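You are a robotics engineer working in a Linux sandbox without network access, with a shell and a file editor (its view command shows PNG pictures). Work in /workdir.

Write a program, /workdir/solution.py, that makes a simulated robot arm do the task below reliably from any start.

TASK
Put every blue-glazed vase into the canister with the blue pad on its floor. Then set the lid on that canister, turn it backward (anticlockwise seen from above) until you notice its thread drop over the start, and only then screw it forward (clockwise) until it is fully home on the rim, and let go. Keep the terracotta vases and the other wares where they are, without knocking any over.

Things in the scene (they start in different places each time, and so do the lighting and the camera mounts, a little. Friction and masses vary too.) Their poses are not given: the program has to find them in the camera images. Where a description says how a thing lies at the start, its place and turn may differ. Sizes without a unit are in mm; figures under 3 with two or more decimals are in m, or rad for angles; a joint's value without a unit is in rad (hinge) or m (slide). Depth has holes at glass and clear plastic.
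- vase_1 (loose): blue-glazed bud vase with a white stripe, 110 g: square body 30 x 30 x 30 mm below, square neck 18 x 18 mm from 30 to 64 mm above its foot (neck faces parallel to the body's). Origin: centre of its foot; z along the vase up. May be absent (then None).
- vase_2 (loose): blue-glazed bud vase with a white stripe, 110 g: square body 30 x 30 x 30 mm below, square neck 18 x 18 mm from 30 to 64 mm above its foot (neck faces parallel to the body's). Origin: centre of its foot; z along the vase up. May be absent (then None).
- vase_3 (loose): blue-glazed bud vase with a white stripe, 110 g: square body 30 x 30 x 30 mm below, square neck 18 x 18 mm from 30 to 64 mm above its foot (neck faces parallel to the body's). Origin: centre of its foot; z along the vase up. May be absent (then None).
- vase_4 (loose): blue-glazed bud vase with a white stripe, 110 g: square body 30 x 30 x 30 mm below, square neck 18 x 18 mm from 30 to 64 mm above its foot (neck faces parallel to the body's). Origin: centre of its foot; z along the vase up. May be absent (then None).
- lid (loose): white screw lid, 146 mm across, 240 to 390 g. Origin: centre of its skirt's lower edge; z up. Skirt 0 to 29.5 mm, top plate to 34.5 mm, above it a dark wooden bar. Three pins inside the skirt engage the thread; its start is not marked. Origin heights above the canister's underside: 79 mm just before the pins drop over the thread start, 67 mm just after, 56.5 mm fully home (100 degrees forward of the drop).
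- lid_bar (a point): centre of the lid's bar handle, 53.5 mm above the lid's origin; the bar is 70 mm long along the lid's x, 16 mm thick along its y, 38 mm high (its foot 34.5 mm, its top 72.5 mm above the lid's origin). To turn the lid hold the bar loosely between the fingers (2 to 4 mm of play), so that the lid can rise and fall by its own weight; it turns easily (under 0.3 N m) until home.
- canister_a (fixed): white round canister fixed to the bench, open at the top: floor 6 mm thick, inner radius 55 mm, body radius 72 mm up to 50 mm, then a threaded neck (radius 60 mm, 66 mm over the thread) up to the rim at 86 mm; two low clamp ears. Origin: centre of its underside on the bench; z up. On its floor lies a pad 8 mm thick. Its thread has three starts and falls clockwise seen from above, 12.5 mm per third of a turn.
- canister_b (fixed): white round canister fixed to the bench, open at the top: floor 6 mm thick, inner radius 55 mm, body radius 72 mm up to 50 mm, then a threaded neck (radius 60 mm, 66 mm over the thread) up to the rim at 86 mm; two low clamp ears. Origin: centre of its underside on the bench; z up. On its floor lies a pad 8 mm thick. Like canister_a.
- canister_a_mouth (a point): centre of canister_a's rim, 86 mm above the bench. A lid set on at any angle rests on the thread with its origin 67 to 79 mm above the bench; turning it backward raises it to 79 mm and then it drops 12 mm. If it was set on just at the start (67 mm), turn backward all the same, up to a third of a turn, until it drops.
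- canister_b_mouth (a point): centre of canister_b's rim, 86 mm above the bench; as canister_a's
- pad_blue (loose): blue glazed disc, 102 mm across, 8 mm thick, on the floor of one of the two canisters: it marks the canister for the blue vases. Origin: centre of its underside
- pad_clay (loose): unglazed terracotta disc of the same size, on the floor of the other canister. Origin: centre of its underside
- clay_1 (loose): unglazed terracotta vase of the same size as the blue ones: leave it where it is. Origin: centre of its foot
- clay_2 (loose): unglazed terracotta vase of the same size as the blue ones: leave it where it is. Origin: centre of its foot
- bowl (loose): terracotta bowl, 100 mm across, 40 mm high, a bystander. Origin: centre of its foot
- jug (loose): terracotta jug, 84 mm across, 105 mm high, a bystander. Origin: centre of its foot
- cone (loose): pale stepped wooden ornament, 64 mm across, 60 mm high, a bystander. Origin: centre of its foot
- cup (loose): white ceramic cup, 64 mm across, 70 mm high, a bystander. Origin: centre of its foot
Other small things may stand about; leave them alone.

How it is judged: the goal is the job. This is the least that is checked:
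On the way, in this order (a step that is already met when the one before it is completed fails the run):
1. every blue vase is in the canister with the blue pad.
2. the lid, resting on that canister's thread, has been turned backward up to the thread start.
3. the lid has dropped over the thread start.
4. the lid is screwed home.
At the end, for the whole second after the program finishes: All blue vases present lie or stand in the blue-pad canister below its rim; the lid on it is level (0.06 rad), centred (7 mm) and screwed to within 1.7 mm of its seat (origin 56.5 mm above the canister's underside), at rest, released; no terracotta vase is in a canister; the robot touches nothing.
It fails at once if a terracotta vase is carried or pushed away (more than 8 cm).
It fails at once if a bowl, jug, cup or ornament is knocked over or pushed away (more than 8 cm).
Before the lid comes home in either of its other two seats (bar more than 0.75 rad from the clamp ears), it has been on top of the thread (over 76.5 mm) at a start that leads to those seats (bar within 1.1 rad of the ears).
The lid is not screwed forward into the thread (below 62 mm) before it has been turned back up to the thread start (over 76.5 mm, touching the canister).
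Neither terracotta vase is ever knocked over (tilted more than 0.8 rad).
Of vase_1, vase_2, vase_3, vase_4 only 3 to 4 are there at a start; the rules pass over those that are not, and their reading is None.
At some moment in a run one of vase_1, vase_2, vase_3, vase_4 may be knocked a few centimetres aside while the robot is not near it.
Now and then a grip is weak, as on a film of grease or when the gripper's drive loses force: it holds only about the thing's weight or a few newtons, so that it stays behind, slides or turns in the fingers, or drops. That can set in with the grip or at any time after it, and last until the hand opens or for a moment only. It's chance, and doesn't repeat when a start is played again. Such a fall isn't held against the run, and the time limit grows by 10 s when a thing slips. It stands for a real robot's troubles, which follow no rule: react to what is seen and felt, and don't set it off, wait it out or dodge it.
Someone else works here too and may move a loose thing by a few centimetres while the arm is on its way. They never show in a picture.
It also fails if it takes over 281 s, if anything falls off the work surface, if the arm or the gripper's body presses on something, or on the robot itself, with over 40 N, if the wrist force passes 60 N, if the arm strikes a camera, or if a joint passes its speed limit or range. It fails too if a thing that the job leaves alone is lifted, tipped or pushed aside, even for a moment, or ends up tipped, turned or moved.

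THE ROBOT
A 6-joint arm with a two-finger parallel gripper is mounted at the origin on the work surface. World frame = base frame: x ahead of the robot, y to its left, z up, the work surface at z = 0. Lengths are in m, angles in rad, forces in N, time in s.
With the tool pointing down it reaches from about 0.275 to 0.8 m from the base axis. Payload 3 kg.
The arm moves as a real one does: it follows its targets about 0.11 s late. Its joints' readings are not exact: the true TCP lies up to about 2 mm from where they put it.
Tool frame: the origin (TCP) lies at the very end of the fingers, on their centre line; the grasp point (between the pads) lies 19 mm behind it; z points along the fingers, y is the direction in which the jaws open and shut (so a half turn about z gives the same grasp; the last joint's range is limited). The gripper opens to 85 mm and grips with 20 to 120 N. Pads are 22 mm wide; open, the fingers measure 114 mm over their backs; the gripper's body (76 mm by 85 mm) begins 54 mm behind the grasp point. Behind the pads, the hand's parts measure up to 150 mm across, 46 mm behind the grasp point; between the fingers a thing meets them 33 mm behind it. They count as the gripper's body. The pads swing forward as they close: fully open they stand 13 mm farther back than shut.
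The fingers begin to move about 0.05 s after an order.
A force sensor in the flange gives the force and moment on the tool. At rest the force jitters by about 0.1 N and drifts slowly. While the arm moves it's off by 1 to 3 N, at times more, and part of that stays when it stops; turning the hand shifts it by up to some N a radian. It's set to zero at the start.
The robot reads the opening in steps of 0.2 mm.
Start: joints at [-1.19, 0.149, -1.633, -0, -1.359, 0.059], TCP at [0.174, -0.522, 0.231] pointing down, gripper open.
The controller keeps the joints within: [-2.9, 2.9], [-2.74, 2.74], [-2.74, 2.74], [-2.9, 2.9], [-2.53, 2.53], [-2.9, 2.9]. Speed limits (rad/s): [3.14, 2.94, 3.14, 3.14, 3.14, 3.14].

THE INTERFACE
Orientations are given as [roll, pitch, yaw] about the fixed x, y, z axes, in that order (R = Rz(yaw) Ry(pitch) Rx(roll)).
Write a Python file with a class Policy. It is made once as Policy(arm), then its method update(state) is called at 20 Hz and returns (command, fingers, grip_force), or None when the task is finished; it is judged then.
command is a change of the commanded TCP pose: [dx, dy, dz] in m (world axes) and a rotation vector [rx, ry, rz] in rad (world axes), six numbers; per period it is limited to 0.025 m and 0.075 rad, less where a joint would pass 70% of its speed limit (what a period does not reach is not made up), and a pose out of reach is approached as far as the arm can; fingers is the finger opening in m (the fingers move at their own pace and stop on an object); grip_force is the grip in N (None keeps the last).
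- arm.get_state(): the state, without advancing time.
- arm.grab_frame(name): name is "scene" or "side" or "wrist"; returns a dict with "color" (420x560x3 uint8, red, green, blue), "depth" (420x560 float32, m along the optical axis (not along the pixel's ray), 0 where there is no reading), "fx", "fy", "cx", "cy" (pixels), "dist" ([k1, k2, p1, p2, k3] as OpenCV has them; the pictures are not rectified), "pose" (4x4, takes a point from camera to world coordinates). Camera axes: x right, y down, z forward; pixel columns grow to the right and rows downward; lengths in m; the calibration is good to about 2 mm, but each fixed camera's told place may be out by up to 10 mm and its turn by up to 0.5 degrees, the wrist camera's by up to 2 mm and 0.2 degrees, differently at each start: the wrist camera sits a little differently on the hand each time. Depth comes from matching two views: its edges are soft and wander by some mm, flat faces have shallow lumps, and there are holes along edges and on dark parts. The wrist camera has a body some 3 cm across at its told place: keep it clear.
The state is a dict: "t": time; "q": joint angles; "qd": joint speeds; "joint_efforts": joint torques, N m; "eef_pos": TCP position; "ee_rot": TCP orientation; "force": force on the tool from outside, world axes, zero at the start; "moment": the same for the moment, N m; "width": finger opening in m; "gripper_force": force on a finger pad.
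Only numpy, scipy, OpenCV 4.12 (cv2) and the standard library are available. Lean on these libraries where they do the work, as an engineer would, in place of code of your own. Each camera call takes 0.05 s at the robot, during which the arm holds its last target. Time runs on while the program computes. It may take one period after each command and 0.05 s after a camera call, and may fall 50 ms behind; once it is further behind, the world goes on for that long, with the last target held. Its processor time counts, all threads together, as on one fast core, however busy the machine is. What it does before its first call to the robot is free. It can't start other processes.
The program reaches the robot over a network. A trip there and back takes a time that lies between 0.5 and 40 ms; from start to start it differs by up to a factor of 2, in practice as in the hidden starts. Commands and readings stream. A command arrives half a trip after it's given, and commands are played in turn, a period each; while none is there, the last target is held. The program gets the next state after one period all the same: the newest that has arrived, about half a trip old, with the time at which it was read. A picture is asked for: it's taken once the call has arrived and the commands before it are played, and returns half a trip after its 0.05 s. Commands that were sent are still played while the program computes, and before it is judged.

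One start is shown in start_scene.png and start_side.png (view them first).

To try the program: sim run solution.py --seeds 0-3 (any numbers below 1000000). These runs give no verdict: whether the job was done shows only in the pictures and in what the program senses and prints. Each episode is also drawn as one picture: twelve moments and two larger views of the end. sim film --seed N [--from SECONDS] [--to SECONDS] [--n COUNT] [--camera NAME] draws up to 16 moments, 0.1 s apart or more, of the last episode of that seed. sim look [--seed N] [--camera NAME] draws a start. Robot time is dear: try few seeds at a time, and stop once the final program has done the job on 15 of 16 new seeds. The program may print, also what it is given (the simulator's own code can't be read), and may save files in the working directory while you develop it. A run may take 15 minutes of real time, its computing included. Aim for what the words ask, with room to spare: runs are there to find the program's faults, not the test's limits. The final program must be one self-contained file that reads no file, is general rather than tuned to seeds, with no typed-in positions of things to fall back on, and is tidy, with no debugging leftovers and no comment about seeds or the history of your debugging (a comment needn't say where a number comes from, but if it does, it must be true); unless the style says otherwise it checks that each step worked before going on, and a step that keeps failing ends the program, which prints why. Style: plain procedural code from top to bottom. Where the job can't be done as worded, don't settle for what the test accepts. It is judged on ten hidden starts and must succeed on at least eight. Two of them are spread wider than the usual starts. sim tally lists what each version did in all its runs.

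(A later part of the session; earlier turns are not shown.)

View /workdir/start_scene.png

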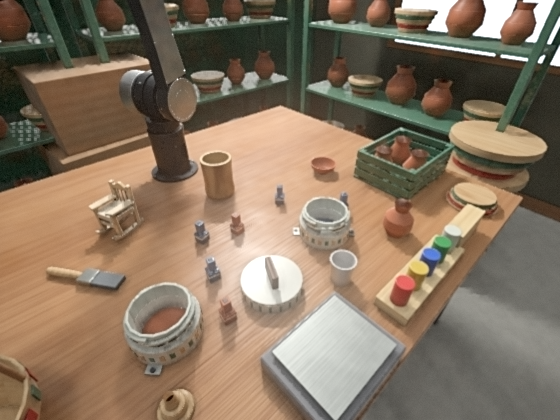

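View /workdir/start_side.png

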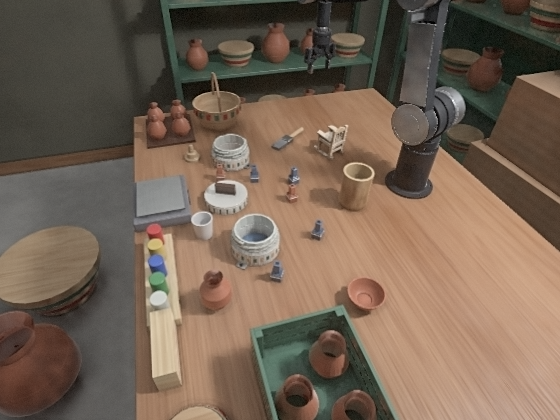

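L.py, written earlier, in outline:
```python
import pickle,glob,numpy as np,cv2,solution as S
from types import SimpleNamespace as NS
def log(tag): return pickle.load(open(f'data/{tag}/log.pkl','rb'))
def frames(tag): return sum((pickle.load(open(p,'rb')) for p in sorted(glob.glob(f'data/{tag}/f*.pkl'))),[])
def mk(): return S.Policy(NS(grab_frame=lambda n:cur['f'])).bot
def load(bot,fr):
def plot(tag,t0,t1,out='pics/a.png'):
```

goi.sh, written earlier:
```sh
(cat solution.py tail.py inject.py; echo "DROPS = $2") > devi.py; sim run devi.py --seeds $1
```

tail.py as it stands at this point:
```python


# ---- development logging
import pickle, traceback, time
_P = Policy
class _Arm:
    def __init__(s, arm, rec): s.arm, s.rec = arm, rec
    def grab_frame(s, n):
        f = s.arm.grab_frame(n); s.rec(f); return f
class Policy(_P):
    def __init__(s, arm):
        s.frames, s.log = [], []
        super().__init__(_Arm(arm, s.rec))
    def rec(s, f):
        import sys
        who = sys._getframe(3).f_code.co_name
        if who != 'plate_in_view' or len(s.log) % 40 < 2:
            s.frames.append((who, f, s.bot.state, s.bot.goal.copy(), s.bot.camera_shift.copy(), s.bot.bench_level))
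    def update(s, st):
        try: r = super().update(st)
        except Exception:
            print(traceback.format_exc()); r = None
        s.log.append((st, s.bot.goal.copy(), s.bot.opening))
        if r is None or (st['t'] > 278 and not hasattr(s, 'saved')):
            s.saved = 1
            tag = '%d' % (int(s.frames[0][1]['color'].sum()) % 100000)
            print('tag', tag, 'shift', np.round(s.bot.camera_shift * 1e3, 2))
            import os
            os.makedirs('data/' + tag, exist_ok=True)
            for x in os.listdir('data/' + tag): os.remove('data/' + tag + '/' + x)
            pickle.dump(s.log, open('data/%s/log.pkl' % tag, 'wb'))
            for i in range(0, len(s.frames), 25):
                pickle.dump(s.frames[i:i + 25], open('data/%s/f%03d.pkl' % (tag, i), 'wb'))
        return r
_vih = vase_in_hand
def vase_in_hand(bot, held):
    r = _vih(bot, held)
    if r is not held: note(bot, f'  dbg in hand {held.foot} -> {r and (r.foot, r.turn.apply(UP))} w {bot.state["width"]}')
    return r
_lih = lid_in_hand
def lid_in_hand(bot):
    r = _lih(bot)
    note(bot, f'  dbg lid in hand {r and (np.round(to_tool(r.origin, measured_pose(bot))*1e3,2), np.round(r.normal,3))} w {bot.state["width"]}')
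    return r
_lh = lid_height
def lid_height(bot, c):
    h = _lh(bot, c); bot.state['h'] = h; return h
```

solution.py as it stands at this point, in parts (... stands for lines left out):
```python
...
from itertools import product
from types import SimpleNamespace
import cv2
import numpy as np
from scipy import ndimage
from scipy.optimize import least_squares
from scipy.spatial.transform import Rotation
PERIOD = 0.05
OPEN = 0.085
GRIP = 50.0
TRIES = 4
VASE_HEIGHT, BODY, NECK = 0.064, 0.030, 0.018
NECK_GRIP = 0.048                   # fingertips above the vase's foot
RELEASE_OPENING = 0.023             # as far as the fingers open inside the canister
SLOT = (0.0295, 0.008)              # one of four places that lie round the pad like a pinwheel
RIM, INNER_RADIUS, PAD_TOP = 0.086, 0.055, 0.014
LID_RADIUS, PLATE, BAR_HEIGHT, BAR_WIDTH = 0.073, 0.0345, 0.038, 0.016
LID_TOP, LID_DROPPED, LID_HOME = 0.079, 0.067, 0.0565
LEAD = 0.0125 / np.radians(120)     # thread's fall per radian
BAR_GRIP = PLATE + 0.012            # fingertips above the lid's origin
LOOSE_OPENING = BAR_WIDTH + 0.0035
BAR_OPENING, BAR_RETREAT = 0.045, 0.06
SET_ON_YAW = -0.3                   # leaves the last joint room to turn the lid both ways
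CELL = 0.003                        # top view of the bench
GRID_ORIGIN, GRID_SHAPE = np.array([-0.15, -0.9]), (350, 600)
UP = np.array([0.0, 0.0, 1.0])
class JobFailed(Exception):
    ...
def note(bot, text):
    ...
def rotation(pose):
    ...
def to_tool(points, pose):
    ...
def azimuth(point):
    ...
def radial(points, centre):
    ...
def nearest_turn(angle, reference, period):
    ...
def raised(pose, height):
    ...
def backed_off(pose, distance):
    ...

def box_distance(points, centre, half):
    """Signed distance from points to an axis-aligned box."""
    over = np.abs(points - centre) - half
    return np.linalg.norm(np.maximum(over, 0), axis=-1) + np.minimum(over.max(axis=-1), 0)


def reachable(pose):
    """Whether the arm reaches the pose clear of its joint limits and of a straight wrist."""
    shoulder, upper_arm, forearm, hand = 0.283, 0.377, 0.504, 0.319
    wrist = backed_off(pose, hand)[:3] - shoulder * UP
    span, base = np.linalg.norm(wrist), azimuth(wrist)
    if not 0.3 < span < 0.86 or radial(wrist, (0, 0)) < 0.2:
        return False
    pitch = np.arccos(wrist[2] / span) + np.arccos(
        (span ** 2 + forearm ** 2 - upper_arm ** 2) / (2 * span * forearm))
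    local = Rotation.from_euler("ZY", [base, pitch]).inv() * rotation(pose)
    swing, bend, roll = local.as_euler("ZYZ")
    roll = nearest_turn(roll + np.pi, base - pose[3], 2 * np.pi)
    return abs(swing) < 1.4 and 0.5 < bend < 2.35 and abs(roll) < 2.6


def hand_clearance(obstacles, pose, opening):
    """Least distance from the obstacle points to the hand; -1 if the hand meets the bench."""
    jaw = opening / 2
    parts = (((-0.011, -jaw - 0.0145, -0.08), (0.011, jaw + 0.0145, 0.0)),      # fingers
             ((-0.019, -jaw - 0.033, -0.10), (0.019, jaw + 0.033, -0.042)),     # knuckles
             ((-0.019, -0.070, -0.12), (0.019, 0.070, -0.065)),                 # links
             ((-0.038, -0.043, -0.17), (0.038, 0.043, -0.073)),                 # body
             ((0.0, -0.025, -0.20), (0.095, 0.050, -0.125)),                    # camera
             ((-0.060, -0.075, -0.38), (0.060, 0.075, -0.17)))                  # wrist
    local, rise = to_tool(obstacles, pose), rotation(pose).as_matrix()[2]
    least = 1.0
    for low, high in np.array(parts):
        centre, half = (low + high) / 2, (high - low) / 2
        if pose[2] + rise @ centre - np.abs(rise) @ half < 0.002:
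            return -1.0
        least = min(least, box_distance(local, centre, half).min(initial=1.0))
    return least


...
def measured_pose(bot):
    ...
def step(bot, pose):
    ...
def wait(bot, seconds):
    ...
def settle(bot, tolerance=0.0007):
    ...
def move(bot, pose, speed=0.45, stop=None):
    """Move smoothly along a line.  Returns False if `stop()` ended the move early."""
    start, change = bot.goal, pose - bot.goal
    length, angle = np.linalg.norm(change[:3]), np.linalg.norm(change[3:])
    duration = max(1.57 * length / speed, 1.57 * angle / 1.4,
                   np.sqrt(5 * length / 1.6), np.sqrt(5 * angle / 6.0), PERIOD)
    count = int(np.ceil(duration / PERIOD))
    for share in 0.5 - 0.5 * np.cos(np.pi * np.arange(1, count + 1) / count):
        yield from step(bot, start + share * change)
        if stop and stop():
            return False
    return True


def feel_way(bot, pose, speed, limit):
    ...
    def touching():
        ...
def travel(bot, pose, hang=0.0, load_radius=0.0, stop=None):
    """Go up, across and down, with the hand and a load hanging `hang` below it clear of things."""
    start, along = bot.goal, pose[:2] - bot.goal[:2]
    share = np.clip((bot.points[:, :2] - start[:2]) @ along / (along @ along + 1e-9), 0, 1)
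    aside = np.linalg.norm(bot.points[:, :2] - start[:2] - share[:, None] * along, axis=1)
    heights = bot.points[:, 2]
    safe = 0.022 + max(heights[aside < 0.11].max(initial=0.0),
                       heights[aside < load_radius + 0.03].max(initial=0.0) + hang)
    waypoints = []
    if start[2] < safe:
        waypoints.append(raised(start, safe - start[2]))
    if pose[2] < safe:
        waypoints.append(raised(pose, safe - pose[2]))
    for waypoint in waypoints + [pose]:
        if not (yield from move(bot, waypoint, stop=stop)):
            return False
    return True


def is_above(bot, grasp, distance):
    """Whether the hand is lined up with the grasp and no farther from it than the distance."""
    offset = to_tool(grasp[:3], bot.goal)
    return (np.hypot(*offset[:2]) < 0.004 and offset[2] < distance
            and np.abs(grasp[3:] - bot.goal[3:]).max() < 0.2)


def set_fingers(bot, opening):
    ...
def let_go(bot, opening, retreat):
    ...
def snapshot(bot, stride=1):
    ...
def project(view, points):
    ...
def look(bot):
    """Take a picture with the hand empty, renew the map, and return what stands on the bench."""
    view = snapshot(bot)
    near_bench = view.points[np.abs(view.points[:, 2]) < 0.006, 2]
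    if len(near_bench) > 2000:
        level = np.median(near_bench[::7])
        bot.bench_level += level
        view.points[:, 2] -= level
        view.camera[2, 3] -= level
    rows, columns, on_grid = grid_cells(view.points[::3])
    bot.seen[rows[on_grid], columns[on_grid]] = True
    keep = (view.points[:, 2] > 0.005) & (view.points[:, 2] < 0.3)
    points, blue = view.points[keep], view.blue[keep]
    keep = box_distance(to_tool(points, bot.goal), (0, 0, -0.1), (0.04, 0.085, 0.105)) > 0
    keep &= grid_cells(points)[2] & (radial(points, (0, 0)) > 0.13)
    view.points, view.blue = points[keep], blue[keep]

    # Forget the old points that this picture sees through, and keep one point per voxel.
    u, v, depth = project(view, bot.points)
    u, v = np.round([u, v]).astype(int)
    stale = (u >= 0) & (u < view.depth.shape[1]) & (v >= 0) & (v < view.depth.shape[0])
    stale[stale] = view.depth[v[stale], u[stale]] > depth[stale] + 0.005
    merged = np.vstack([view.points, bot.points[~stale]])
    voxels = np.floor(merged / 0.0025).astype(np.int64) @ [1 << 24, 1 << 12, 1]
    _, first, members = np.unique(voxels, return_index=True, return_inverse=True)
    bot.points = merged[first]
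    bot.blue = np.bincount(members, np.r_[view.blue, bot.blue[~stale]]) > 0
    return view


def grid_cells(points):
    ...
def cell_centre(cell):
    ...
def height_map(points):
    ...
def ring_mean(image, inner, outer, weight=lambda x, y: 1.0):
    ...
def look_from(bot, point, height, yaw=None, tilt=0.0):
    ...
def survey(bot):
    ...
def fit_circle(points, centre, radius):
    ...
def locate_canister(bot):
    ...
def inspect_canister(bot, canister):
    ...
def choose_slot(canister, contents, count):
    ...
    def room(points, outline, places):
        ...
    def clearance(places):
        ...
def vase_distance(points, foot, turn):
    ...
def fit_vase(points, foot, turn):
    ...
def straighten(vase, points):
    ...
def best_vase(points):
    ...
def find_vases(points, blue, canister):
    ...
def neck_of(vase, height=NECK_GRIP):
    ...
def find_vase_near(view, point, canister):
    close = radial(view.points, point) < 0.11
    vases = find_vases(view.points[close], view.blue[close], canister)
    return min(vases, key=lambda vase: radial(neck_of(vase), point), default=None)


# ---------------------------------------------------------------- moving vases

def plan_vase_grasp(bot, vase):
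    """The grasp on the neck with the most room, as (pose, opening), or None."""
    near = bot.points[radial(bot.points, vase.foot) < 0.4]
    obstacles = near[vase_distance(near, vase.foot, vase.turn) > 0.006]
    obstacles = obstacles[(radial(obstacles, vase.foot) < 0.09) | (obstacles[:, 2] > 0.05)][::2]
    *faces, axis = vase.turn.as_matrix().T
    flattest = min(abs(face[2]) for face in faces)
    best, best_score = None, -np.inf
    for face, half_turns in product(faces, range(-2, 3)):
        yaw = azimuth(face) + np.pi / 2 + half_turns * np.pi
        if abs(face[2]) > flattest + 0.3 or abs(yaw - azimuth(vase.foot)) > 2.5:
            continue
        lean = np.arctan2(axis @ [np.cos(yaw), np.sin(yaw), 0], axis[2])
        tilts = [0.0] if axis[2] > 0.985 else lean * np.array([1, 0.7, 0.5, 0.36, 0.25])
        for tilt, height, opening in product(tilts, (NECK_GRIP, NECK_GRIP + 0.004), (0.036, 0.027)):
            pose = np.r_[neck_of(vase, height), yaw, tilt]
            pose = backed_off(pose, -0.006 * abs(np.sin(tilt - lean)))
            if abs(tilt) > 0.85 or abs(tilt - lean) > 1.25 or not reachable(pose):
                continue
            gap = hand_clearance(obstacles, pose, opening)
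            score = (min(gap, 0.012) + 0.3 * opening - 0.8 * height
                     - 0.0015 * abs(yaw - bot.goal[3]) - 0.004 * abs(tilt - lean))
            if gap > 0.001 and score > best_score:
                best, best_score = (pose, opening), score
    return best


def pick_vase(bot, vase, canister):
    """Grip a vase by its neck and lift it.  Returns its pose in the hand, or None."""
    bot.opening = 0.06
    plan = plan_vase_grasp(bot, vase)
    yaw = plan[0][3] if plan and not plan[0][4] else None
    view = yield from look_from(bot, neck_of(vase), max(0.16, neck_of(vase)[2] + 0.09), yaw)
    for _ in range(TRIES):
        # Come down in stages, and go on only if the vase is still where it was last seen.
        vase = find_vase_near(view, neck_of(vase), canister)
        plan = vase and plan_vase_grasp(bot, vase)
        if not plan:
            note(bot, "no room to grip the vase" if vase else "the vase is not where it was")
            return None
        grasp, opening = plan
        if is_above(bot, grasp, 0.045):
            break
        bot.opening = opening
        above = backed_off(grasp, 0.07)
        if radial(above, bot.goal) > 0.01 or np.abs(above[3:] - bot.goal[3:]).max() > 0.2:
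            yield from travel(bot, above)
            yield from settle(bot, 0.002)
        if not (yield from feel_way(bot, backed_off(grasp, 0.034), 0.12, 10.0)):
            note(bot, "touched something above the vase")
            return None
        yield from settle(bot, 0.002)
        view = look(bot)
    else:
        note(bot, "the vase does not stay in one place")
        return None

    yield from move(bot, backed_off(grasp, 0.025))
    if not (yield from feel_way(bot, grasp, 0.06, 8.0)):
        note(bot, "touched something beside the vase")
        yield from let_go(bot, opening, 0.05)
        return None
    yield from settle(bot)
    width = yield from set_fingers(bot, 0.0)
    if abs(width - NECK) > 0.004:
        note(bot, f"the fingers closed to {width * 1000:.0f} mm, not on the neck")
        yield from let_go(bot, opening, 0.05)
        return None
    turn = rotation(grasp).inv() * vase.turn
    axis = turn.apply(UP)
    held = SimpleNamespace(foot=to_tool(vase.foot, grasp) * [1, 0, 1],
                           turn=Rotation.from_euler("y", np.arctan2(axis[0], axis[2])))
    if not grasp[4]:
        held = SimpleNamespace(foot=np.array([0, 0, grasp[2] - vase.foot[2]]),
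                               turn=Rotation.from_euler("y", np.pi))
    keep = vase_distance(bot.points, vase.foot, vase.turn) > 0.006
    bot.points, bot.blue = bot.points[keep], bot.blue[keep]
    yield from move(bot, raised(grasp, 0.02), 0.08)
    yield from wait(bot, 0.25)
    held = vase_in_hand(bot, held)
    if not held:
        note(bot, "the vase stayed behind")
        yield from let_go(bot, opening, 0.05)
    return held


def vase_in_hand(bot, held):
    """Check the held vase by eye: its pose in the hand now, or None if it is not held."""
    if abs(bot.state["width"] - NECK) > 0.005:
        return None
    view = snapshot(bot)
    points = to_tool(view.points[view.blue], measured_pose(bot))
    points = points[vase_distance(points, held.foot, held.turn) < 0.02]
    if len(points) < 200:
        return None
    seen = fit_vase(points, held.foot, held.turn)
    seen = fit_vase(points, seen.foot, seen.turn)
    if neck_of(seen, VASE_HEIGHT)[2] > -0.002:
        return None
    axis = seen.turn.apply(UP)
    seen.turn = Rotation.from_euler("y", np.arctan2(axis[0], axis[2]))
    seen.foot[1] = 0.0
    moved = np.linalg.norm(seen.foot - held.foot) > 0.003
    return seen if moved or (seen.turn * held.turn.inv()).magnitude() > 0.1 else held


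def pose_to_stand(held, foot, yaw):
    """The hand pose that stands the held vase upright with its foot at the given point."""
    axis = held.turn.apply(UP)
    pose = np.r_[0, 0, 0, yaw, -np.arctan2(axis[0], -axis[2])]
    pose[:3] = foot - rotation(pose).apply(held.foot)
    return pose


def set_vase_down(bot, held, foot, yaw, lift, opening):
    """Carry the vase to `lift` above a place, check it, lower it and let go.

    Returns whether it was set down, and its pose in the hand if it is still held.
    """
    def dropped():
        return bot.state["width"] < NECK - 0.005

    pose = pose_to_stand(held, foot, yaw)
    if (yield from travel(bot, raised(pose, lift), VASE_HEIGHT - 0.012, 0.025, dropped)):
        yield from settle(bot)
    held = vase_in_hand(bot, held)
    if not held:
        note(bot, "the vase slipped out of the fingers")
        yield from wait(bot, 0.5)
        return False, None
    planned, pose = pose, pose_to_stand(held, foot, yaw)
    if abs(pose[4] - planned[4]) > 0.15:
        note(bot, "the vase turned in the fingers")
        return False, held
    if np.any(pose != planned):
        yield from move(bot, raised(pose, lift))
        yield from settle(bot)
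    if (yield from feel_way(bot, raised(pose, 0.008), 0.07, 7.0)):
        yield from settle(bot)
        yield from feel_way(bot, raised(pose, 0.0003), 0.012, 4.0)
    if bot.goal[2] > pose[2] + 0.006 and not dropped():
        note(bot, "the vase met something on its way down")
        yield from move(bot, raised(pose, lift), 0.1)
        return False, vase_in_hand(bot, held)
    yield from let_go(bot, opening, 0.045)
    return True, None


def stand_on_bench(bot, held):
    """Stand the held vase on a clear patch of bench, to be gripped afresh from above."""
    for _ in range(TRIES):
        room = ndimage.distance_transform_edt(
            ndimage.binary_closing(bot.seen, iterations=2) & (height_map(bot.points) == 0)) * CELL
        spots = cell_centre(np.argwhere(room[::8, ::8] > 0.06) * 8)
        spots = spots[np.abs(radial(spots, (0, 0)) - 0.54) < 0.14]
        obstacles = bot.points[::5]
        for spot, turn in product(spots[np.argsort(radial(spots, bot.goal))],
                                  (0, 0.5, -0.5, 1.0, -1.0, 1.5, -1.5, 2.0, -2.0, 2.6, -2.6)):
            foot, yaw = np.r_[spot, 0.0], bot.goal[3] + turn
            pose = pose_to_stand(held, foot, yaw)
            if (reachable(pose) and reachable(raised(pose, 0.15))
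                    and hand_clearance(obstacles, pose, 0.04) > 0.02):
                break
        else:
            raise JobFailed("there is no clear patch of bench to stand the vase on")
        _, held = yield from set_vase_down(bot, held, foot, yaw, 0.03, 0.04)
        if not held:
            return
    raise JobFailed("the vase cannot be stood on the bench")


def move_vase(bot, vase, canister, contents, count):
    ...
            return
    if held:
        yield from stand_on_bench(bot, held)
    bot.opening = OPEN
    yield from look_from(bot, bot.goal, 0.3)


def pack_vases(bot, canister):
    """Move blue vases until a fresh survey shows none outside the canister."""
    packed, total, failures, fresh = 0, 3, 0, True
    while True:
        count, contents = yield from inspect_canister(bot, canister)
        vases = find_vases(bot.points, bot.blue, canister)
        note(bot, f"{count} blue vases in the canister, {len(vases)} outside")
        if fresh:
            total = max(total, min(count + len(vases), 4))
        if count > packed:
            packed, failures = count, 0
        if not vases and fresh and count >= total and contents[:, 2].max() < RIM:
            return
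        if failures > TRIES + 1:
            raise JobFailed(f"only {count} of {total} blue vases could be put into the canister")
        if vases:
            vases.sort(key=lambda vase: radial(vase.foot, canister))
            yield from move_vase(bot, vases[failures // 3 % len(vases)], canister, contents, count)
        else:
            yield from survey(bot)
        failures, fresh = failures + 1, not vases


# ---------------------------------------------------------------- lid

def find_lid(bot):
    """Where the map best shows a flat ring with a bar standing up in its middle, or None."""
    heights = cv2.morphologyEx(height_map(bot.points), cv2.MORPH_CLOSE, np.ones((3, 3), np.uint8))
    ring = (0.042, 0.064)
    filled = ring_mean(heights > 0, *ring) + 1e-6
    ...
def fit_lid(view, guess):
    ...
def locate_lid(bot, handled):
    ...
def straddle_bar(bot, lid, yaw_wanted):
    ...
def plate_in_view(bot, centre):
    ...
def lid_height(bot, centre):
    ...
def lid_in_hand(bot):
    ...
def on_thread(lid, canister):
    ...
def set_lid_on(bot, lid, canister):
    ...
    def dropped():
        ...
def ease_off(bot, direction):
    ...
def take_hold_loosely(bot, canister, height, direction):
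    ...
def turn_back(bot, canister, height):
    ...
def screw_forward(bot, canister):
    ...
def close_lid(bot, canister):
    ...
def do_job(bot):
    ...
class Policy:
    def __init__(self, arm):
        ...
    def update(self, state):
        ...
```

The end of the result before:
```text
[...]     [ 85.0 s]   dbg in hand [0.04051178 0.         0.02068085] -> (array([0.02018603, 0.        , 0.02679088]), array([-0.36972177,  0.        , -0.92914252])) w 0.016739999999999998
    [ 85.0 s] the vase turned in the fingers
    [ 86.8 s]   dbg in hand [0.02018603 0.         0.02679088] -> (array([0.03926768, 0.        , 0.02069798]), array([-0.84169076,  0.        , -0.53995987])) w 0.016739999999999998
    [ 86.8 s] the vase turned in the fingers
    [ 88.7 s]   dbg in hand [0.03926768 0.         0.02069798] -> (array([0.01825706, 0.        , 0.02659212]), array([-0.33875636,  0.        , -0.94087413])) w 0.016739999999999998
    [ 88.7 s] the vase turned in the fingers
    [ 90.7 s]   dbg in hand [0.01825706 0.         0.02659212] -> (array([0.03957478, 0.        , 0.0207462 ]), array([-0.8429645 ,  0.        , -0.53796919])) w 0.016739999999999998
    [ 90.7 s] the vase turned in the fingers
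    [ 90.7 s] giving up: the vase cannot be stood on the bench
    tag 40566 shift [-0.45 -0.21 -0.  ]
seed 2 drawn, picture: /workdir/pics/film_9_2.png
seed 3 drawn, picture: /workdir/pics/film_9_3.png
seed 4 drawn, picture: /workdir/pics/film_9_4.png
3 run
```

```bash
cd /workdir; sim film --seed 2 --from 28 --to 38.9 --n 12 --camera side; cp pics/part_2*.png pics/d.png;  sim film --seed 2 --from 28 --to 38.9 --n 12 --camera wrist; ls pics/part*; python3 -c "
from L import *
F=frames('41517');G=frames('40566')
sheet([f for f in F if 26<f[2]['t']<37][:6]+[f for f in G if 68<f[2]['t']][:10],'pics/c.png')
for f in G:
    if f[2]['t']>72: print(f[0],f[2]['t'],f[3],f[2]['q'])"
```

```text
picture: /workdir/pics/part_1_2.png
picture: /workdir/pics/part_2_2.png
pics/part_0_0.png
pics/part_1_2.png
pics/part_2_2.png
look 72.2833 [ 0.52 -0.2   0.19 -0.12 -0.28] [-0.34 -0.01 -1.9   0.07 -0.97 -0.25]
look 74.3167 [ 0.48  0.01  0.16 -0.12  0.  ] [ 0.08  0.02 -1.92  0.   -1.2   0.2 ]
look 78.2167 [ 0.47  0.02  0.04 -0.71 -0.56] [ 0.41  0.   -2.41 -0.89 -0.68  1.82]
vase_in_hand 80.7 [ 0.48  0.01  0.03 -0.69 -0.57] [ 0.35  0.04 -2.4  -0.93 -0.62  1.81]
vase_in_hand 84.9917 [ 0.5   0.16  0.08 -1.69  1.  ] [-0.21  0.41 -1.93  1.08 -1.26  0.86]
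vase_in_hand 86.7917 [ 0.5   0.17  0.06 -1.69  0.38] [ 0.15  0.22 -1.93  0.45 -0.95  1.59]
vase_in_hand 88.65 [ 0.5   0.16  0.07 -1.69  1.  ] [-0.21  0.41 -1.93  1.08 -1.25  0.86]
vase_in_hand 90.7 [ 0.5   0.17  0.06 -1.69  0.35] [ 0.17  0.22 -1.92  0.41 -0.95  1.63]
cp: cannot stat 'pics/part_2*.png': No such file or directory
```

View /workdir/pics/part_1_2.png

View /workdir/pics/part_2_2.png

View /workdir/pics/c.png

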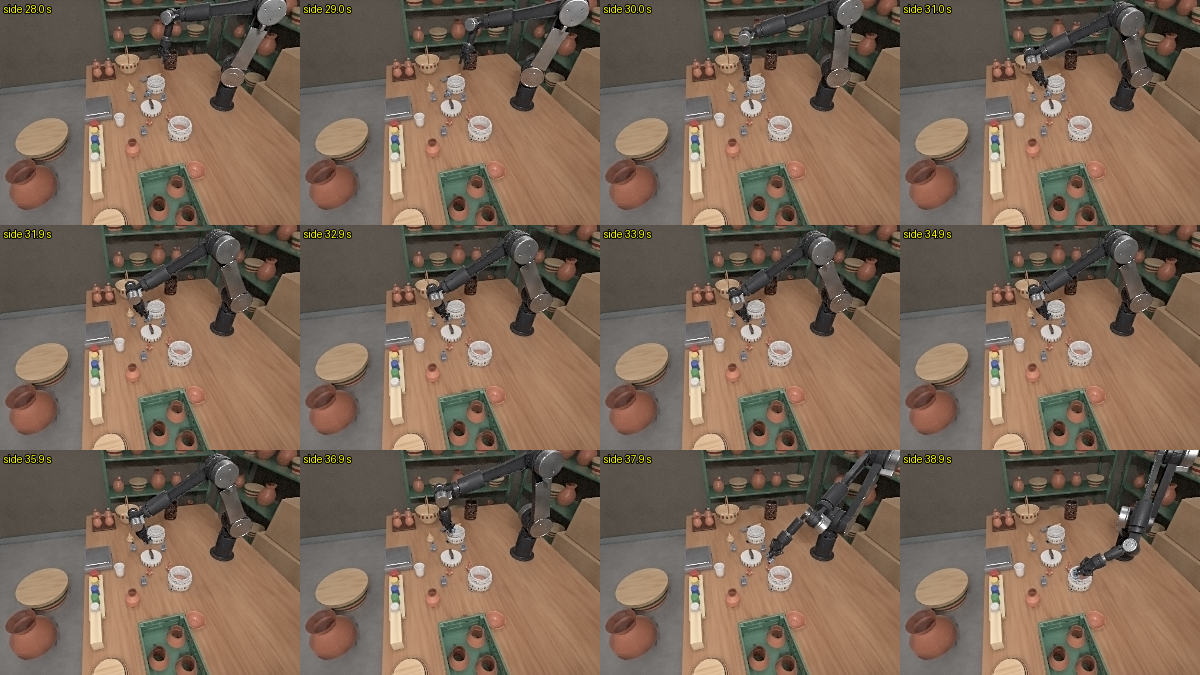

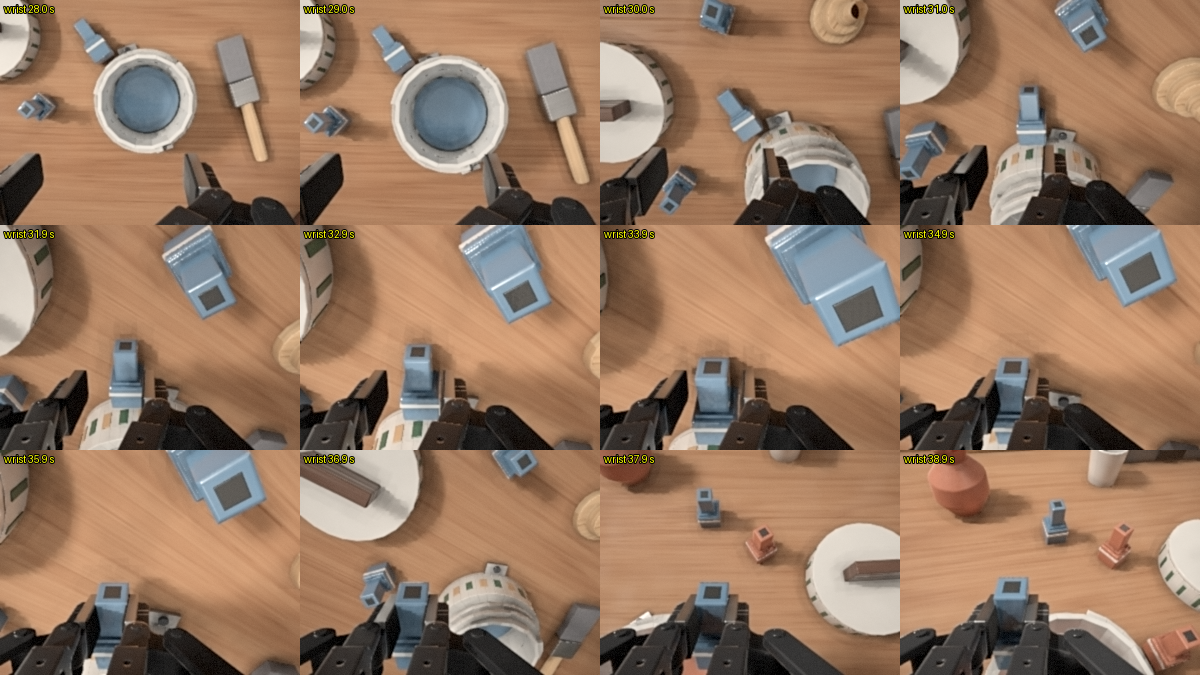

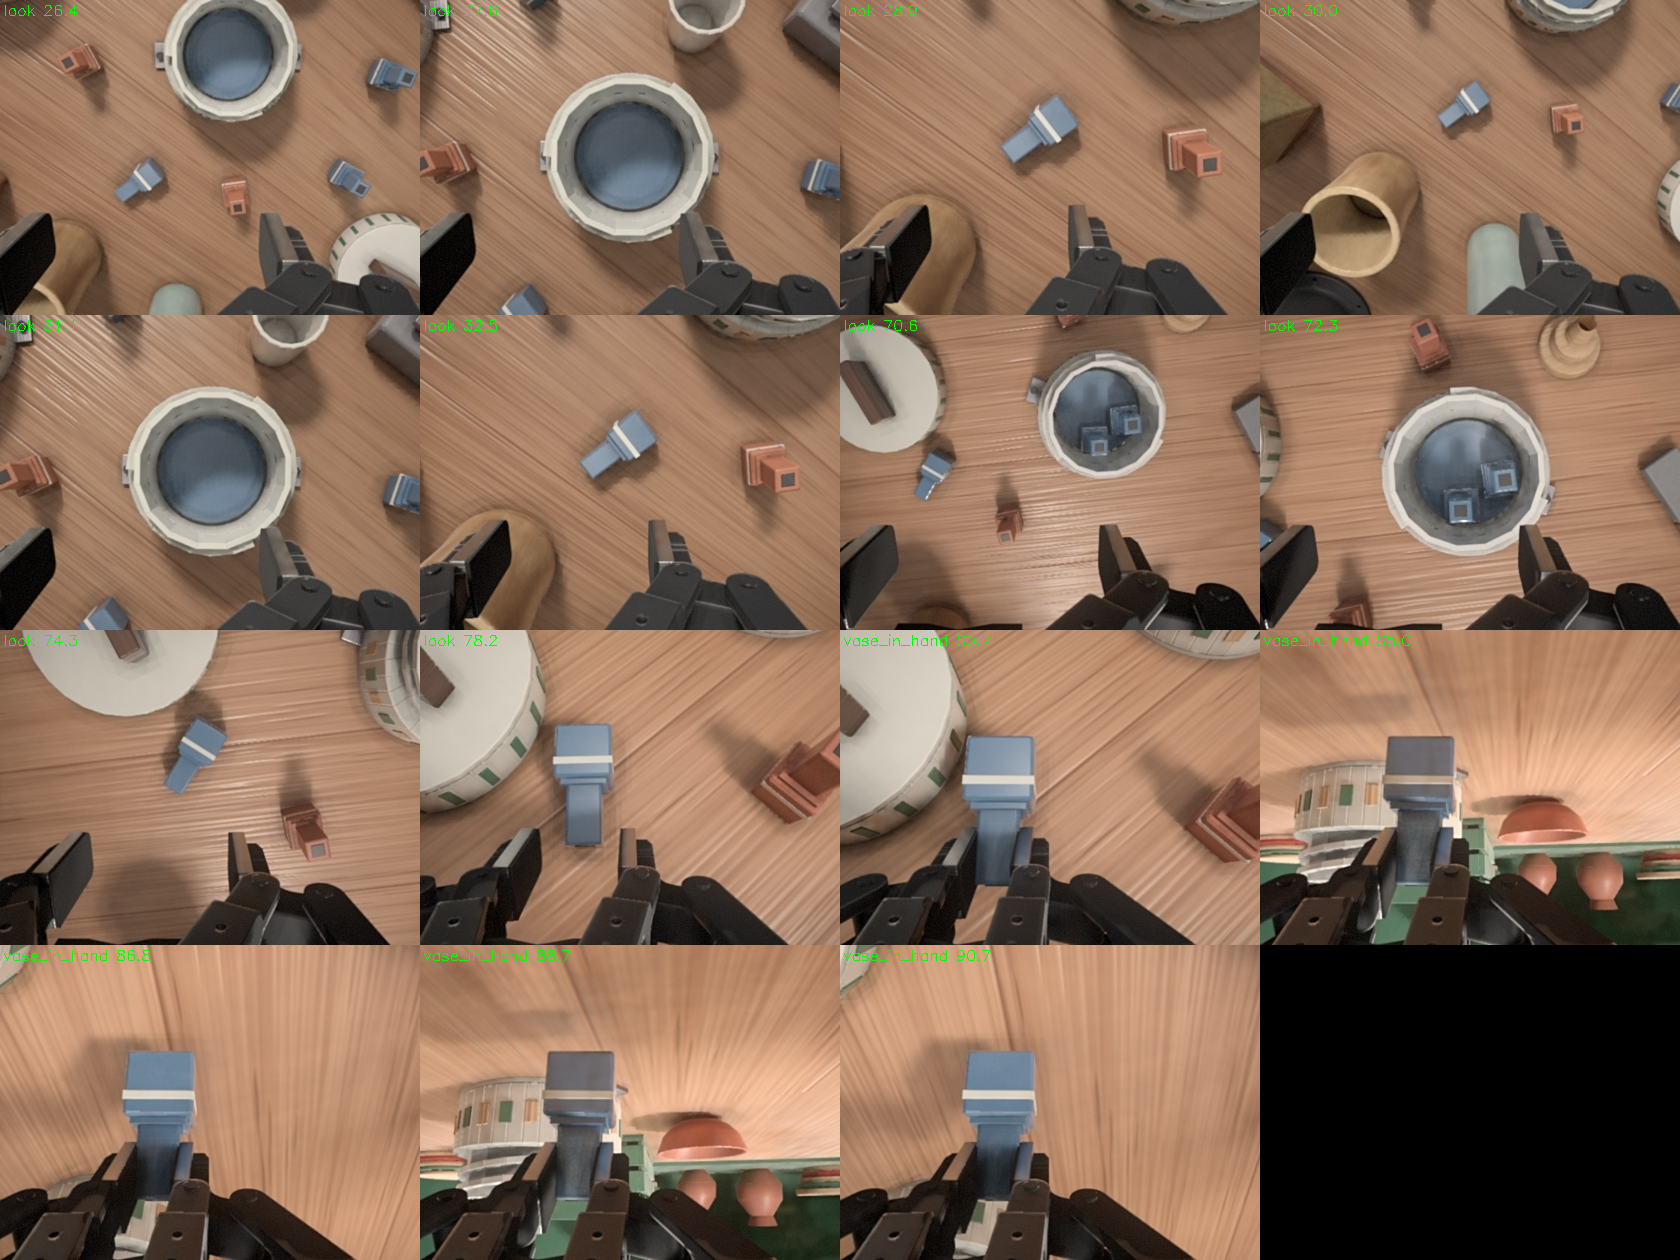

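```bash
cd /workdir; python3 - <<'E'
s=open('solution.py').read()
def rep(a,b):
    global s
    assert s.count(a)==1,a
    s=s.replace(a,b)
def between(a,b,new):
    global s
    i=s.index(a);j=s.index(b,i);s=s[:i]+new+s[j:]
between("def reachable","def hand_clearance",'''def joint_angles(pose):
    """The arm's six angles for a pose, near enough for planning, and the wrist's distance."""
    shoulder, upper_arm, forearm, hand = 0.283, 0.377, 0.504, 0.319
    wrist = backed_off(pose, hand)[:3] - shoulder * UP
    span, base = np.linalg.norm(wrist), azimuth(wrist)
    pitch, elbow = np.arccos(np.clip(
        [(span ** 2 + forearm ** 2 - upper_arm ** 2) / (2 * span * forearm),
         (span ** 2 - forearm ** 2 - upper_arm ** 2) / (2 * upper_arm * forearm)], -1, 1))
    pitch += np.arccos(wrist[2] / span)
    swing, bend, roll = (Rotation.from_euler("ZY", [base, pitch]).inv()
                         * rotation(pose)).as_euler("ZYZ")
    roll = nearest_turn(roll + np.pi, base - pose[3], 2 * np.pi)
    return np.array([base, pitch - elbow, elbow, swing, bend, roll]), span


def reachable(pose):
    """Whether the arm reaches the pose clear of its joint limits and of a straight wrist."""
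    (_, _, _, swing, bend, roll), span = joint_angles(pose)
    return (0.33 < span < 0.86 and radial(backed_off(pose, 0.319), (0, 0)) > 0.26
            and abs(swing) < 1.3 and 0.55 < bend < 2.3 and abs(roll) < 2.6)


''')
rep('''    duration = max(1.57 * length / speed, 1.57 * angle / 1.4,
                   np.sqrt(5 * length / 1.6), np.sqrt(5 * angle / 6.0), PERIOD)''','''    joints = [joint_angles(start + share * change)[0] for share in np.linspace(0, 1, 5)]
    joint_travel = 4 * np.abs(np.diff(joints, axis=0)).max()
    cruise = max(length / speed, angle / 1.4, joint_travel / 1.7)
    duration = max(cruise * np.pi / 2, np.sqrt(length / 0.32), np.sqrt(angle / 1.2), PERIOD)''')
between("    waypoints = []","def is_above",'''    steep = max(abs(start[4]), abs(pose[4])) > 0.3
    if steep:
        safe = max(safe, 0.15)
    leaving, arriving = (raised(end, max(safe - end[2], 0.0)) for end in (start, pose))
    waypoints = [leaving, arriving, pose]
    if steep:   # cross with the hand upright, which keeps the wrist from straightening
        waypoints[1:1] = [np.r_[leaving[:4], 0.0], np.r_[arriving[:4], 0.0]]
    for waypoint in waypoints:
        if np.allclose(waypoint, bot.goal):
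            continue
        if steep and waypoint is pose:
            yield from settle(bot, 0.003)
        if not (yield from move(bot, waypoint, stop=stop)):
            return False
    return True


''')
rep('''lean * np.array([1, 0.7, 0.5, 0.36, 0.25])''','''lean * np.array([1, 0.7, 0.5, 0.38, 0.27, 0, -0.2])''')
rep('''            if abs(tilt) > 0.85 or abs(tilt - lean) > 1.25 or not reachable(pose):
                continue
''','''            if abs(tilt) > 0.85 or not (reachable(pose) and reachable(raised(pose, 0.15))):
                continue
''')
rep('''                     - 0.0015 * abs(yaw - bot.goal[3]) - 0.004 * abs(tilt - lean))
            if gap > 0.001 and score > best_score:
                best, best_score = (pose, opening), score''','''                     - 0.0015 * abs(yaw - bot.goal[3]) - 0.004 * abs(tilt - lean)
                     + 0.012 * can_stand(tilt - lean))
            if gap > 0.001 and score > best_score:
                best_score = score
                best = SimpleNamespace(pose=pose, opening=opening, stands=can_stand(tilt - lean))''')
rep('''def plan_vase_grasp(bot, vase):
    """The grasp on the neck with the most room, as (pose, opening), or None."""''','''def can_stand(tilt):
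    """Whether the hand, so tilted, stays clear of the bench when it sets a vase on its foot."""
    return -1.2 < tilt < 0.9


def plan_vase_grasp(bot, vase):
    """The grasp on the neck with the most room, or None."""''')
rep("yaw = plan[0][3] if plan and not plan[0][4] else None","yaw = plan.pose[3] if plan and not plan.pose[4] else None")
rep("grasp, opening = plan\n","grasp, opening = plan.pose, plan.opening\n")
between("    turn = rotation(grasp).inv() * vase.turn","    keep = vase_distance(bot.points",'''    axis = rotation(grasp).inv().apply(vase.turn.apply(UP))
    held = in_fingers(to_tool(neck_of(vase), grasp), np.arctan2(axis[0], -axis[2]))
''')
rep('''def pick_vase(''','''def in_fingers(neck, lean):
    """A held vase in the hand's frame, from its grip point and its lean about the jaw axis."""
    turn = Rotation.from_euler("y", np.pi - lean)
    neck = np.array([neck[0], 0.0, neck[-1]])
    return SimpleNamespace(neck=neck, lean=lean, turn=turn, foot=neck - turn.apply(NECK_GRIP * UP))


def pick_vase(''')
between("    view = snapshot(bot)\n    points = to_tool(view.points[view.blue]","def set_vase_down",'''    points = to_tool(snapshot(bot, 2).points, measured_pose(bot))
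    points = points[(np.abs(points[:, 1]) < 0.005) & (points[:, 2] > -0.035)
                    & (np.linalg.norm(points - held.neck, axis=1) < 0.062)]
    if len(points) < 40:
        return None

    def misfit(x):
        vase = in_fingers(x[:2], x[2])
        return vase_distance(points, vase.foot, vase.turn)

    # Seen edge-on, a vase that has not moved fits as it is; otherwise try turns and slides.
    was = np.r_[held.neck[::2], held.lean]
    if np.mean(np.abs(misfit(was)) < 0.002) > 0.8:
        return held
    fit = min((least_squares(misfit, was + [0, slide, turn], loss="cauchy", f_scale=0.0015,
                             x_scale=[1, 1, 30], gtol=None, max_nfev=20)
               for slide, turn in product((0, 0.008), (0, -0.5, 0.5, -1, 1))),
              key=lambda fit: fit.cost)
    return in_fingers(fit.x[:2], fit.x[2])


def pose_to_set_down(held, place, yaw):
    """The hand pose that stands the held vase on a place or, if it cannot, lays it down there."""
    tilt, foot = -held.lean, place
    if not can_stand(tilt):
        tilt, foot = tilt - np.sign(tilt) * np.pi / 2, place + (BODY / 2 + 0.001) * UP
    pose = np.r_[0, 0, 0, yaw, tilt]
    pose[:3] = foot - rotation(pose).apply(held.foot)
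    return pose


''')
s=s.replace("pose_to_stand(held, foot, yaw)","pose_to_set_down(held, foot, yaw)")
between("def stand_on_bench","def pack_vases",'''def place_on_bench(bot, held):
    """A clear place and yaw where the held vase can be set down and gripped better, or None."""
    seen = ndimage.binary_closing(bot.seen, iterations=3)
    room = ndimage.distance_transform_edt(seen & (height_map(bot.points[bot.points[:, 2] > 0.008]) == 0))
    spots = cell_centre(np.argwhere(room[::10, ::10] * CELL > 0.065) * 10)
    spots = spots[np.abs(radial(spots, (0, 0)) - 0.56) < 0.14]
    tall = bot.points[bot.points[:, 2] > 0.015][::4]
    for spot in spots[np.argsort(radial(spots, bot.goal))]:
        foot = np.r_[spot, 0.0]
        yaws = azimuth(spot) + np.linspace(-2.4, 2.4, 13)
        for yaw in yaws[np.argsort(np.abs(yaws - bot.goal[3]))]:
            pose = pose_to_set_down(held, foot, yaw)
            if not (reachable(pose) and reachable(raised(pose, 0.15))
                    and radial(backed_off(pose, 0.3), (0, 0)) < 0.8
                    and hand_clearance(tall, pose, 0.04) > 0.025):
                continue
            if can_stand(-held.lean):
                return foot, yaw
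            laid = SimpleNamespace(foot=pose[:3] + rotation(pose).apply(held.foot),
                                   turn=rotation(pose) * held.turn)
            if laid.turn.apply(UP)[:2] @ spot > 0:      # neck away from the base
                plan = plan_vase_grasp(bot, laid)
                if plan and plan.stands:
                    return foot, yaw
    return None


def set_on_bench(bot, held):
    """Put a vase that is not held upright on the bench, to be gripped afresh."""
    for _ in range(TRIES):
        place = place_on_bench(bot, held)
        if not place:
            raise JobFailed("there is no clear patch of bench to set the vase on")
        note(bot, "setting the vase on the bench to grip it afresh")
        _, held = yield from set_vase_down(bot, held, *place, 0.03, 0.04)
        if not held:
            return
    raise JobFailed("the vase cannot be set on the bench")


def put_in_canister(bot, held, canister, contents, count):
    """Stand the held vase in a free place.  Returns as `set_vase_down` does."""
    slot = choose_slot(canister, contents, count)
    middle = azimuth(canister)
    yaw = nearest_turn(slot[2], np.clip(bot.goal[3], middle - 0.8, middle + 0.8), np.pi)
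    return (yield from set_vase_down(bot, held, np.r_[slot[:2], PAD_TOP], yaw,
                                     RIM - PAD_TOP + 0.022, RELEASE_OPENING))


''')
between("    packed, total, failures, fresh","# ---------------------------------------------------------------- lid",'''    packed, total, tries, fresh = 0, 3, 0, True
    while True:
        count, contents = yield from inspect_canister(bot, canister)
        below_rim = contents[:, 2].max(initial=0.0) < RIM
        vases = find_vases(bot.points, bot.blue, canister)
        note(bot, f"{count} blue vases in the canister, {len(vases)} outside")
        if count > packed:
            packed, tries = count, 0
        if fresh and not vases and below_rim and count >= total:
            return
        if tries > TRIES + 2:
            raise JobFailed(f"only {count} blue vases could be put into the canister")
        tries, fresh = tries + 1, not vases
        if not vases:
            yield from survey(bot)
            continue

        vases.sort(key=lambda vase: radial(vase.foot, canister))
        vase = next((vase for vase in vases if plan_vase_grasp(bot, vase)), vases[tries % len(vases)])
        held, done = (yield from pick_vase(bot, vase, canister)), False
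        if held and below_rim:
            total = max(total, min(count + 1, 4))
            if abs(held.lean) < 0.15:
                done, held = yield from put_in_canister(bot, held, canister, contents, count)
        if held:
            yield from set_on_bench(bot, held)
        if not done:
            bot.opening = OPEN
            yield from look_from(bot, bot.goal, 0.3)


''')
open('solution.py','w').write(s)
s=open('tail.py').read()
s=s.replace("{held.foot} -> {r and (r.foot, r.turn.apply(UP))}","{np.round(held.neck*1e3,1)} {held.lean:.2f} -> {r and (np.round(r.neck*1e3,1), round(r.lean,2))}")
s=s.replace("(st['t'] > 278 and","((st['t'] > 278 or np.linalg.norm(st['force']) > 40) and")
open('tail.py','w').write(s)
E
python3 -c "
from L import *
G=frames('40566');bot=mk()
held=None
for f in G:
    if f[0]=='vase_in_hand':
        load(bot,f)
        h=S.in_fingers([0,0],0) if f[2]['t']<75 else S.in_fingers([0,-.005],-1.0)
        P=S.to_tool(S.snapshot(bot,2).points,S.measured_pose(bot));P=P[(abs(P[:,1])<.005)&(P[:,2]>-.035)&(np.linalg.norm(P-h.neck,axis=1)<.062)]
        r=S.vase_in_hand(bot,h);r2=S.vase_in_hand(bot,S.in_fingers(h.neck-[0,0,.006],h.lean+.4))
        print(f[2]['t'],len(P),np.mean(abs(S.vase_distance(P,h.foot,h.turn))<.002),r is h,r.neck*1e3,r.lean,'|',r2.neck*1e3,r2.lean)
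    print(S.joint_angles(f[3])[0],f[2]['q']) if f[2]['t']>77 else 0
"
```

```text
23.0833 880 0.9965909090909091 True [0. 0. 0.] 0 | [-0.47  0.    0.26] -0.00039465128555215813
32.6 899 0.9922135706340378 True [0. 0. 0.] 0 | [-1.04  0.    0.32] -0.004442272152839227
35.75 891 0.9988776655443322 True [0. 0. 0.] 0 | [-0.92  0.    0.35] -0.001015545705933721
48.7583 888 0.652027027027027 False [-2.23  0.    0.38] 0.0006293220703723914 | [-2.23  0.    0.38] 0.0006293214388393312
51.6667 886 0.6343115124153499 False [-2.31  0.    0.41] -0.0024662298053131073 | [-2.31  0.    0.41] -0.0024662343752503554
66.725 890 0.8910112359550562 True [0. 0. 0.] 0 | [-1.68  0.    0.43] 0.004695355015647266
[ 0.36 -0.    2.34 -0.83  0.69  1.7 ] [ 0.41  0.   -2.41 -0.89 -0.68  1.82]
80.7 1531 0.9882429784454605 True [ 0.  0. -5.] -1.0 | [ 0.21  0.   -5.13] -1.0015688621417234
[ 0.32  0.04  2.32 -0.86  0.64  1.68] [ 0.35  0.04 -2.4  -0.93 -0.62  1.81]
84.9917 1514 0.8612945838837517 True [ 0.  0. -5.] -1.0 | [-2.06  0.   -4.59] -1.004502986373177
[-0.22  0.41  2.02  1.11  1.21  0.77] [-0.21  0.41 -1.93  1.08 -1.26  0.86]
86.7917 1527 0.9869024230517355 True [ 0.  0. -5.] -1.0 | [-1.21  0.   -5.19] -1.0029299063094606
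[0.1  0.21 1.98 0.47 0.92 1.51] [ 0.15  0.22 -1.93  0.45 -0.95  1.59]
88.65 1522 0.8580814717477004 True [ 0.  0. -5.] -1.0 | [-1.92  0.   -4.57] -1.0015241165438022
[-0.22  0.41  2.02  1.11  1.21  0.77] [-0.21  0.41 -1.93  1.08 -1.25  0.86]
90.7 1521 0.9855358316896778 True [ 0.  0. -5.] -1.0 | [-1.15  0.   -5.22] -1.003070182674935
[0.12 0.21 1.97 0.43 0.92 1.56] [ 0.17  0.22 -1.92  0.41 -0.95  1.63]
```

```bash
cd /workdir; python3 - <<'E'
s=open('solution.py').read()
def rep(a,b):
    global s
    assert s.count(a)==1,a
    s=s.replace(a,b)
def between(a,b,new):
    global s
    i=s.index(a);j=s.index(b,i);s=s[:i]+new+s[j:]
between("    # Seen edge-on, a vase","def pose_to_set_down",'''    best = None
    for slide, turn in product((0, 0.008), (0, -0.5, 0.5, -1, 1)):
        fit = least_squares(misfit, [held.neck[0], held.neck[2] + slide, held.lean + turn],
                            loss="cauchy", f_scale=0.0015, x_scale=[1, 1, 30], gtol=None, max_nfev=20)
        if best is None or fit.cost < best.cost:
            best = fit
        if np.mean(np.abs(best.fun) < 0.002) > 0.9:
            break
    return in_fingers(best.x[:2], best.x[2])


''')
rep("    if np.any(pose != planned):","    if radial(pose, planned) > 0.001 or abs(pose[4] - planned[4]) > 0.03:")
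open('solution.py','w').write(s)
s=open('tail.py').read()
s=s.replace("if r is not held:","if not r or np.abs(r.neck-held.neck).max()>.002 or abs(r.lean-held.lean)>.04:")
s+='''_cs = choose_slot
_last = []
def choose_slot(c, contents, n):
    r = _cs(c, contents, n); _last[:] = [r]; return r
_ic = inspect_canister
def inspect_canister(bot, c):
    n, P = yield from _ic(bot, c)
    if _last:
        s = _last.pop(); T = P[(P[:, 2] > .075) & (radial(P, s) < .018)]
        if len(T): note(bot, f'  dbg slot r {radial(s, c)*1e3:.1f} err {np.round((T.mean(0)[:2]-s[:2])*1e3,1)}')
    return n, P
'''
open('tail.py','w').write(s)
E
sh goi.sh 2-4 '{1:1.75,5:1.9}'
```

```text
seed 2: ran (86.42 s, 4.8 s of it while the program computed)
  peaks (forces smoothed over 0.04 s; joint_speed as a share of its limit): {'wrist_N': 15.1, 'joint_speed': 0.5}; upsets: ['vase_1 was moved 19 mm at 19.0 s', 'vase_4 knocked at 56.4 s']
  printed:
    [ 18.1 s] 0 blue vases in the canister, 4 outside
    INJECT drop 1 26.5 [ 0.509 -0.224  0.165]
    [ 27.0 s]   dbg in hand [0. 0. 0.] -0.00 -> None w 0.012648
    [ 27.0 s] the vase slipped out of the fingers
    [ 29.4 s] 0 blue vases in the canister, 4 outside
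    [ 44.3 s]   dbg slot r 30.6 err [-0.6 -0.4]
    [ 44.3 s] 1 blue vases in the canister, 3 outside
    [ 59.1 s] the vase does not stay in one place
    [ 62.5 s] 1 blue vases in the canister, 3 outside
    [ 76.9 s]   dbg slot r 30.6 err [-2.1  1.3]
    [ 76.9 s] 2 blue vases in the canister, 2 outside
    [ 84.6 s]   dbg in hand [ 0.  0. -5.] 0.98 -> (array([42.7,  0. , -3.2]), np.float64(1.13)) w 0.016739999999999998
    [ 84.6 s] giving up: there is no clear patch of bench to set the vase on
    tag 75536 shift [ 0.86 -0.67 -0.  ]
seed 3: ran (96.22 s, 5.03 s of it while the program computed)
  peaks (forces smoothed over 0.04 s; joint_speed as a share of its limit): {'wrist_N': 17.44, 'joint_speed': 0.49}; upsets: ['vase_1 was moved 25 mm at 13.2 s', 'vase_4 knocked at 34.5 s']
  printed:
    [ 18.2 s] 0 blue vases in the canister, 4 outside
    INJECT drop 1 24.7 [0.454 0.001 0.166]
    [ 25.1 s]   dbg in hand [0. 0. 0.] -0.00 -> None w 0.012648
    [ 25.1 s] the vase slipped out of the fingers
    [ 27.7 s] 0 blue vases in the canister, 4 outside
    [ 42.0 s]   dbg slot r 30.6 err [-0.1  0.5]
    [ 42.0 s] 1 blue vases in the canister, 3 outside
    [ 55.6 s]   dbg slot r 30.6 err [-2.9  0.5]
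    [ 55.6 s] 2 blue vases in the canister, 2 outside
    [ 68.7 s]   dbg slot r 30.6 err [-3.   0.1]
    [ 68.7 s] 3 blue vases in the canister, 1 outside
    INJECT drop 5 75.2 [ 0.586 -0.133  0.163]
    [ 75.6 s]   dbg in hand [-0.8  0.   0.3] 0.00 -> None w 0.012648
    [ 75.6 s] the vase slipped out of the fingers
    [ 78.3 s] 3 blue vases in the canister, 1 outside
    [ 89.5 s]   dbg in hand [ 0.   0.  -5.5] 1.15 -> (array([30.9,  0. ,  9.5]), np.float64(1.91)) w 0.016554
    [ 89.5 s] setting the vase on the bench to grip it afresh
    [ 93.9 s]   dbg in hand [30.9  0.   9.5] 1.91 -> (array([10.4,  0. , 33. ]), np.float64(2.84)) w 0.016554
    [ 93.9 s] the vase turned in the fingers
    [ 93.9 s] giving up: there is no clear patch of bench to set the vase on
    tag 41517 shift [-0.66 -0.06 -0.  ]
seed 4: ran (136.59 s, 2.84 s of it while the program computed)
  peaks (forces smoothed over 0.04 s; joint_speed as a share of its limit): {'wrist_N': 17.59, 'joint_speed': 0.51}
  printed:
    [ 17.9 s] 0 blue vases in the canister, 3 outside
    INJECT drop 1 24.3 [ 0.484 -0.073  0.166]
    [ 24.8 s]   dbg in hand [0.2 0.  0.3] -0.00 -> None w 0.012648
    [ 24.8 s] the vase slipped out of the fingers
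    [ 27.4 s] 0 blue vases in the canister, 3 outside
    [ 41.6 s]   dbg slot r 30.6 err [ 0.5 -0.9]
    [ 41.6 s] 1 blue vases in the canister, 2 outside
    [ 56.2 s]   dbg slot r 30.6 err [-2.9  0.9]
    [ 56.2 s] 2 blue vases in the canister, 1 outside
    [ 71.6 s]   dbg slot r 30.6 err [-0.2  0.5]
    [ 71.6 s] 3 blue vases in the canister, 0 outside
    [ 84.9 s] 3 blue vases in the canister, 0 outside
    [ 86.1 s] the lid is 262.2 mm from the canister's axis, 0.0 mm high
    [ 90.4 s]   dbg lid in hand (array([-0.58, -0.22, 46.88]), array([ 0.003, -0.001,  1.   ])) w 0.015066
    INJECT drop 5 91.5 [ 0.594 -0.02   0.165]
    [ 92.7 s]   dbg lid in hand None w 0.0
    [ 92.7 s] the lid slipped out of the fingers
    [ 96.4 s] the lid is 155.7 mm from the canister's axis, 2.4 mm high
    [100.1 s]   dbg lid in hand (array([-0.56,  0.99, 46.94]), array([0.005, 0.013, 1.   ])) w 0.015066
    [102.4 s]   dbg lid in hand (array([-0.7 ,  1.04, 46.93]), array([0.011, 0.009, 1.   ])) w 0.015066
    [106.7 s] the lid is 1.0 mm from the canister's axis, 77.4 mm high
    [120.9 s] the lid dropped from 80.0 to 67.9 mm after 156 degrees backward
    [133.7 s] the lid stops at 57.1 mm under 0.50 N m
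    [135.1 s] the lid is 1.1 mm from the canister's axis, 56.9 mm high
    [135.1 s] done: the vases are packed and the lid is home
    tag 40566 shift [-0.46 -0.14 -0.  ]
seed 2 drawn, picture: /workdir/pics/film_12_2.png
seed 3 drawn, picture: /workdir/pics/film_12_3.png
seed 4 drawn, picture: /workdir/pics/film_12_4.png
3 run
```

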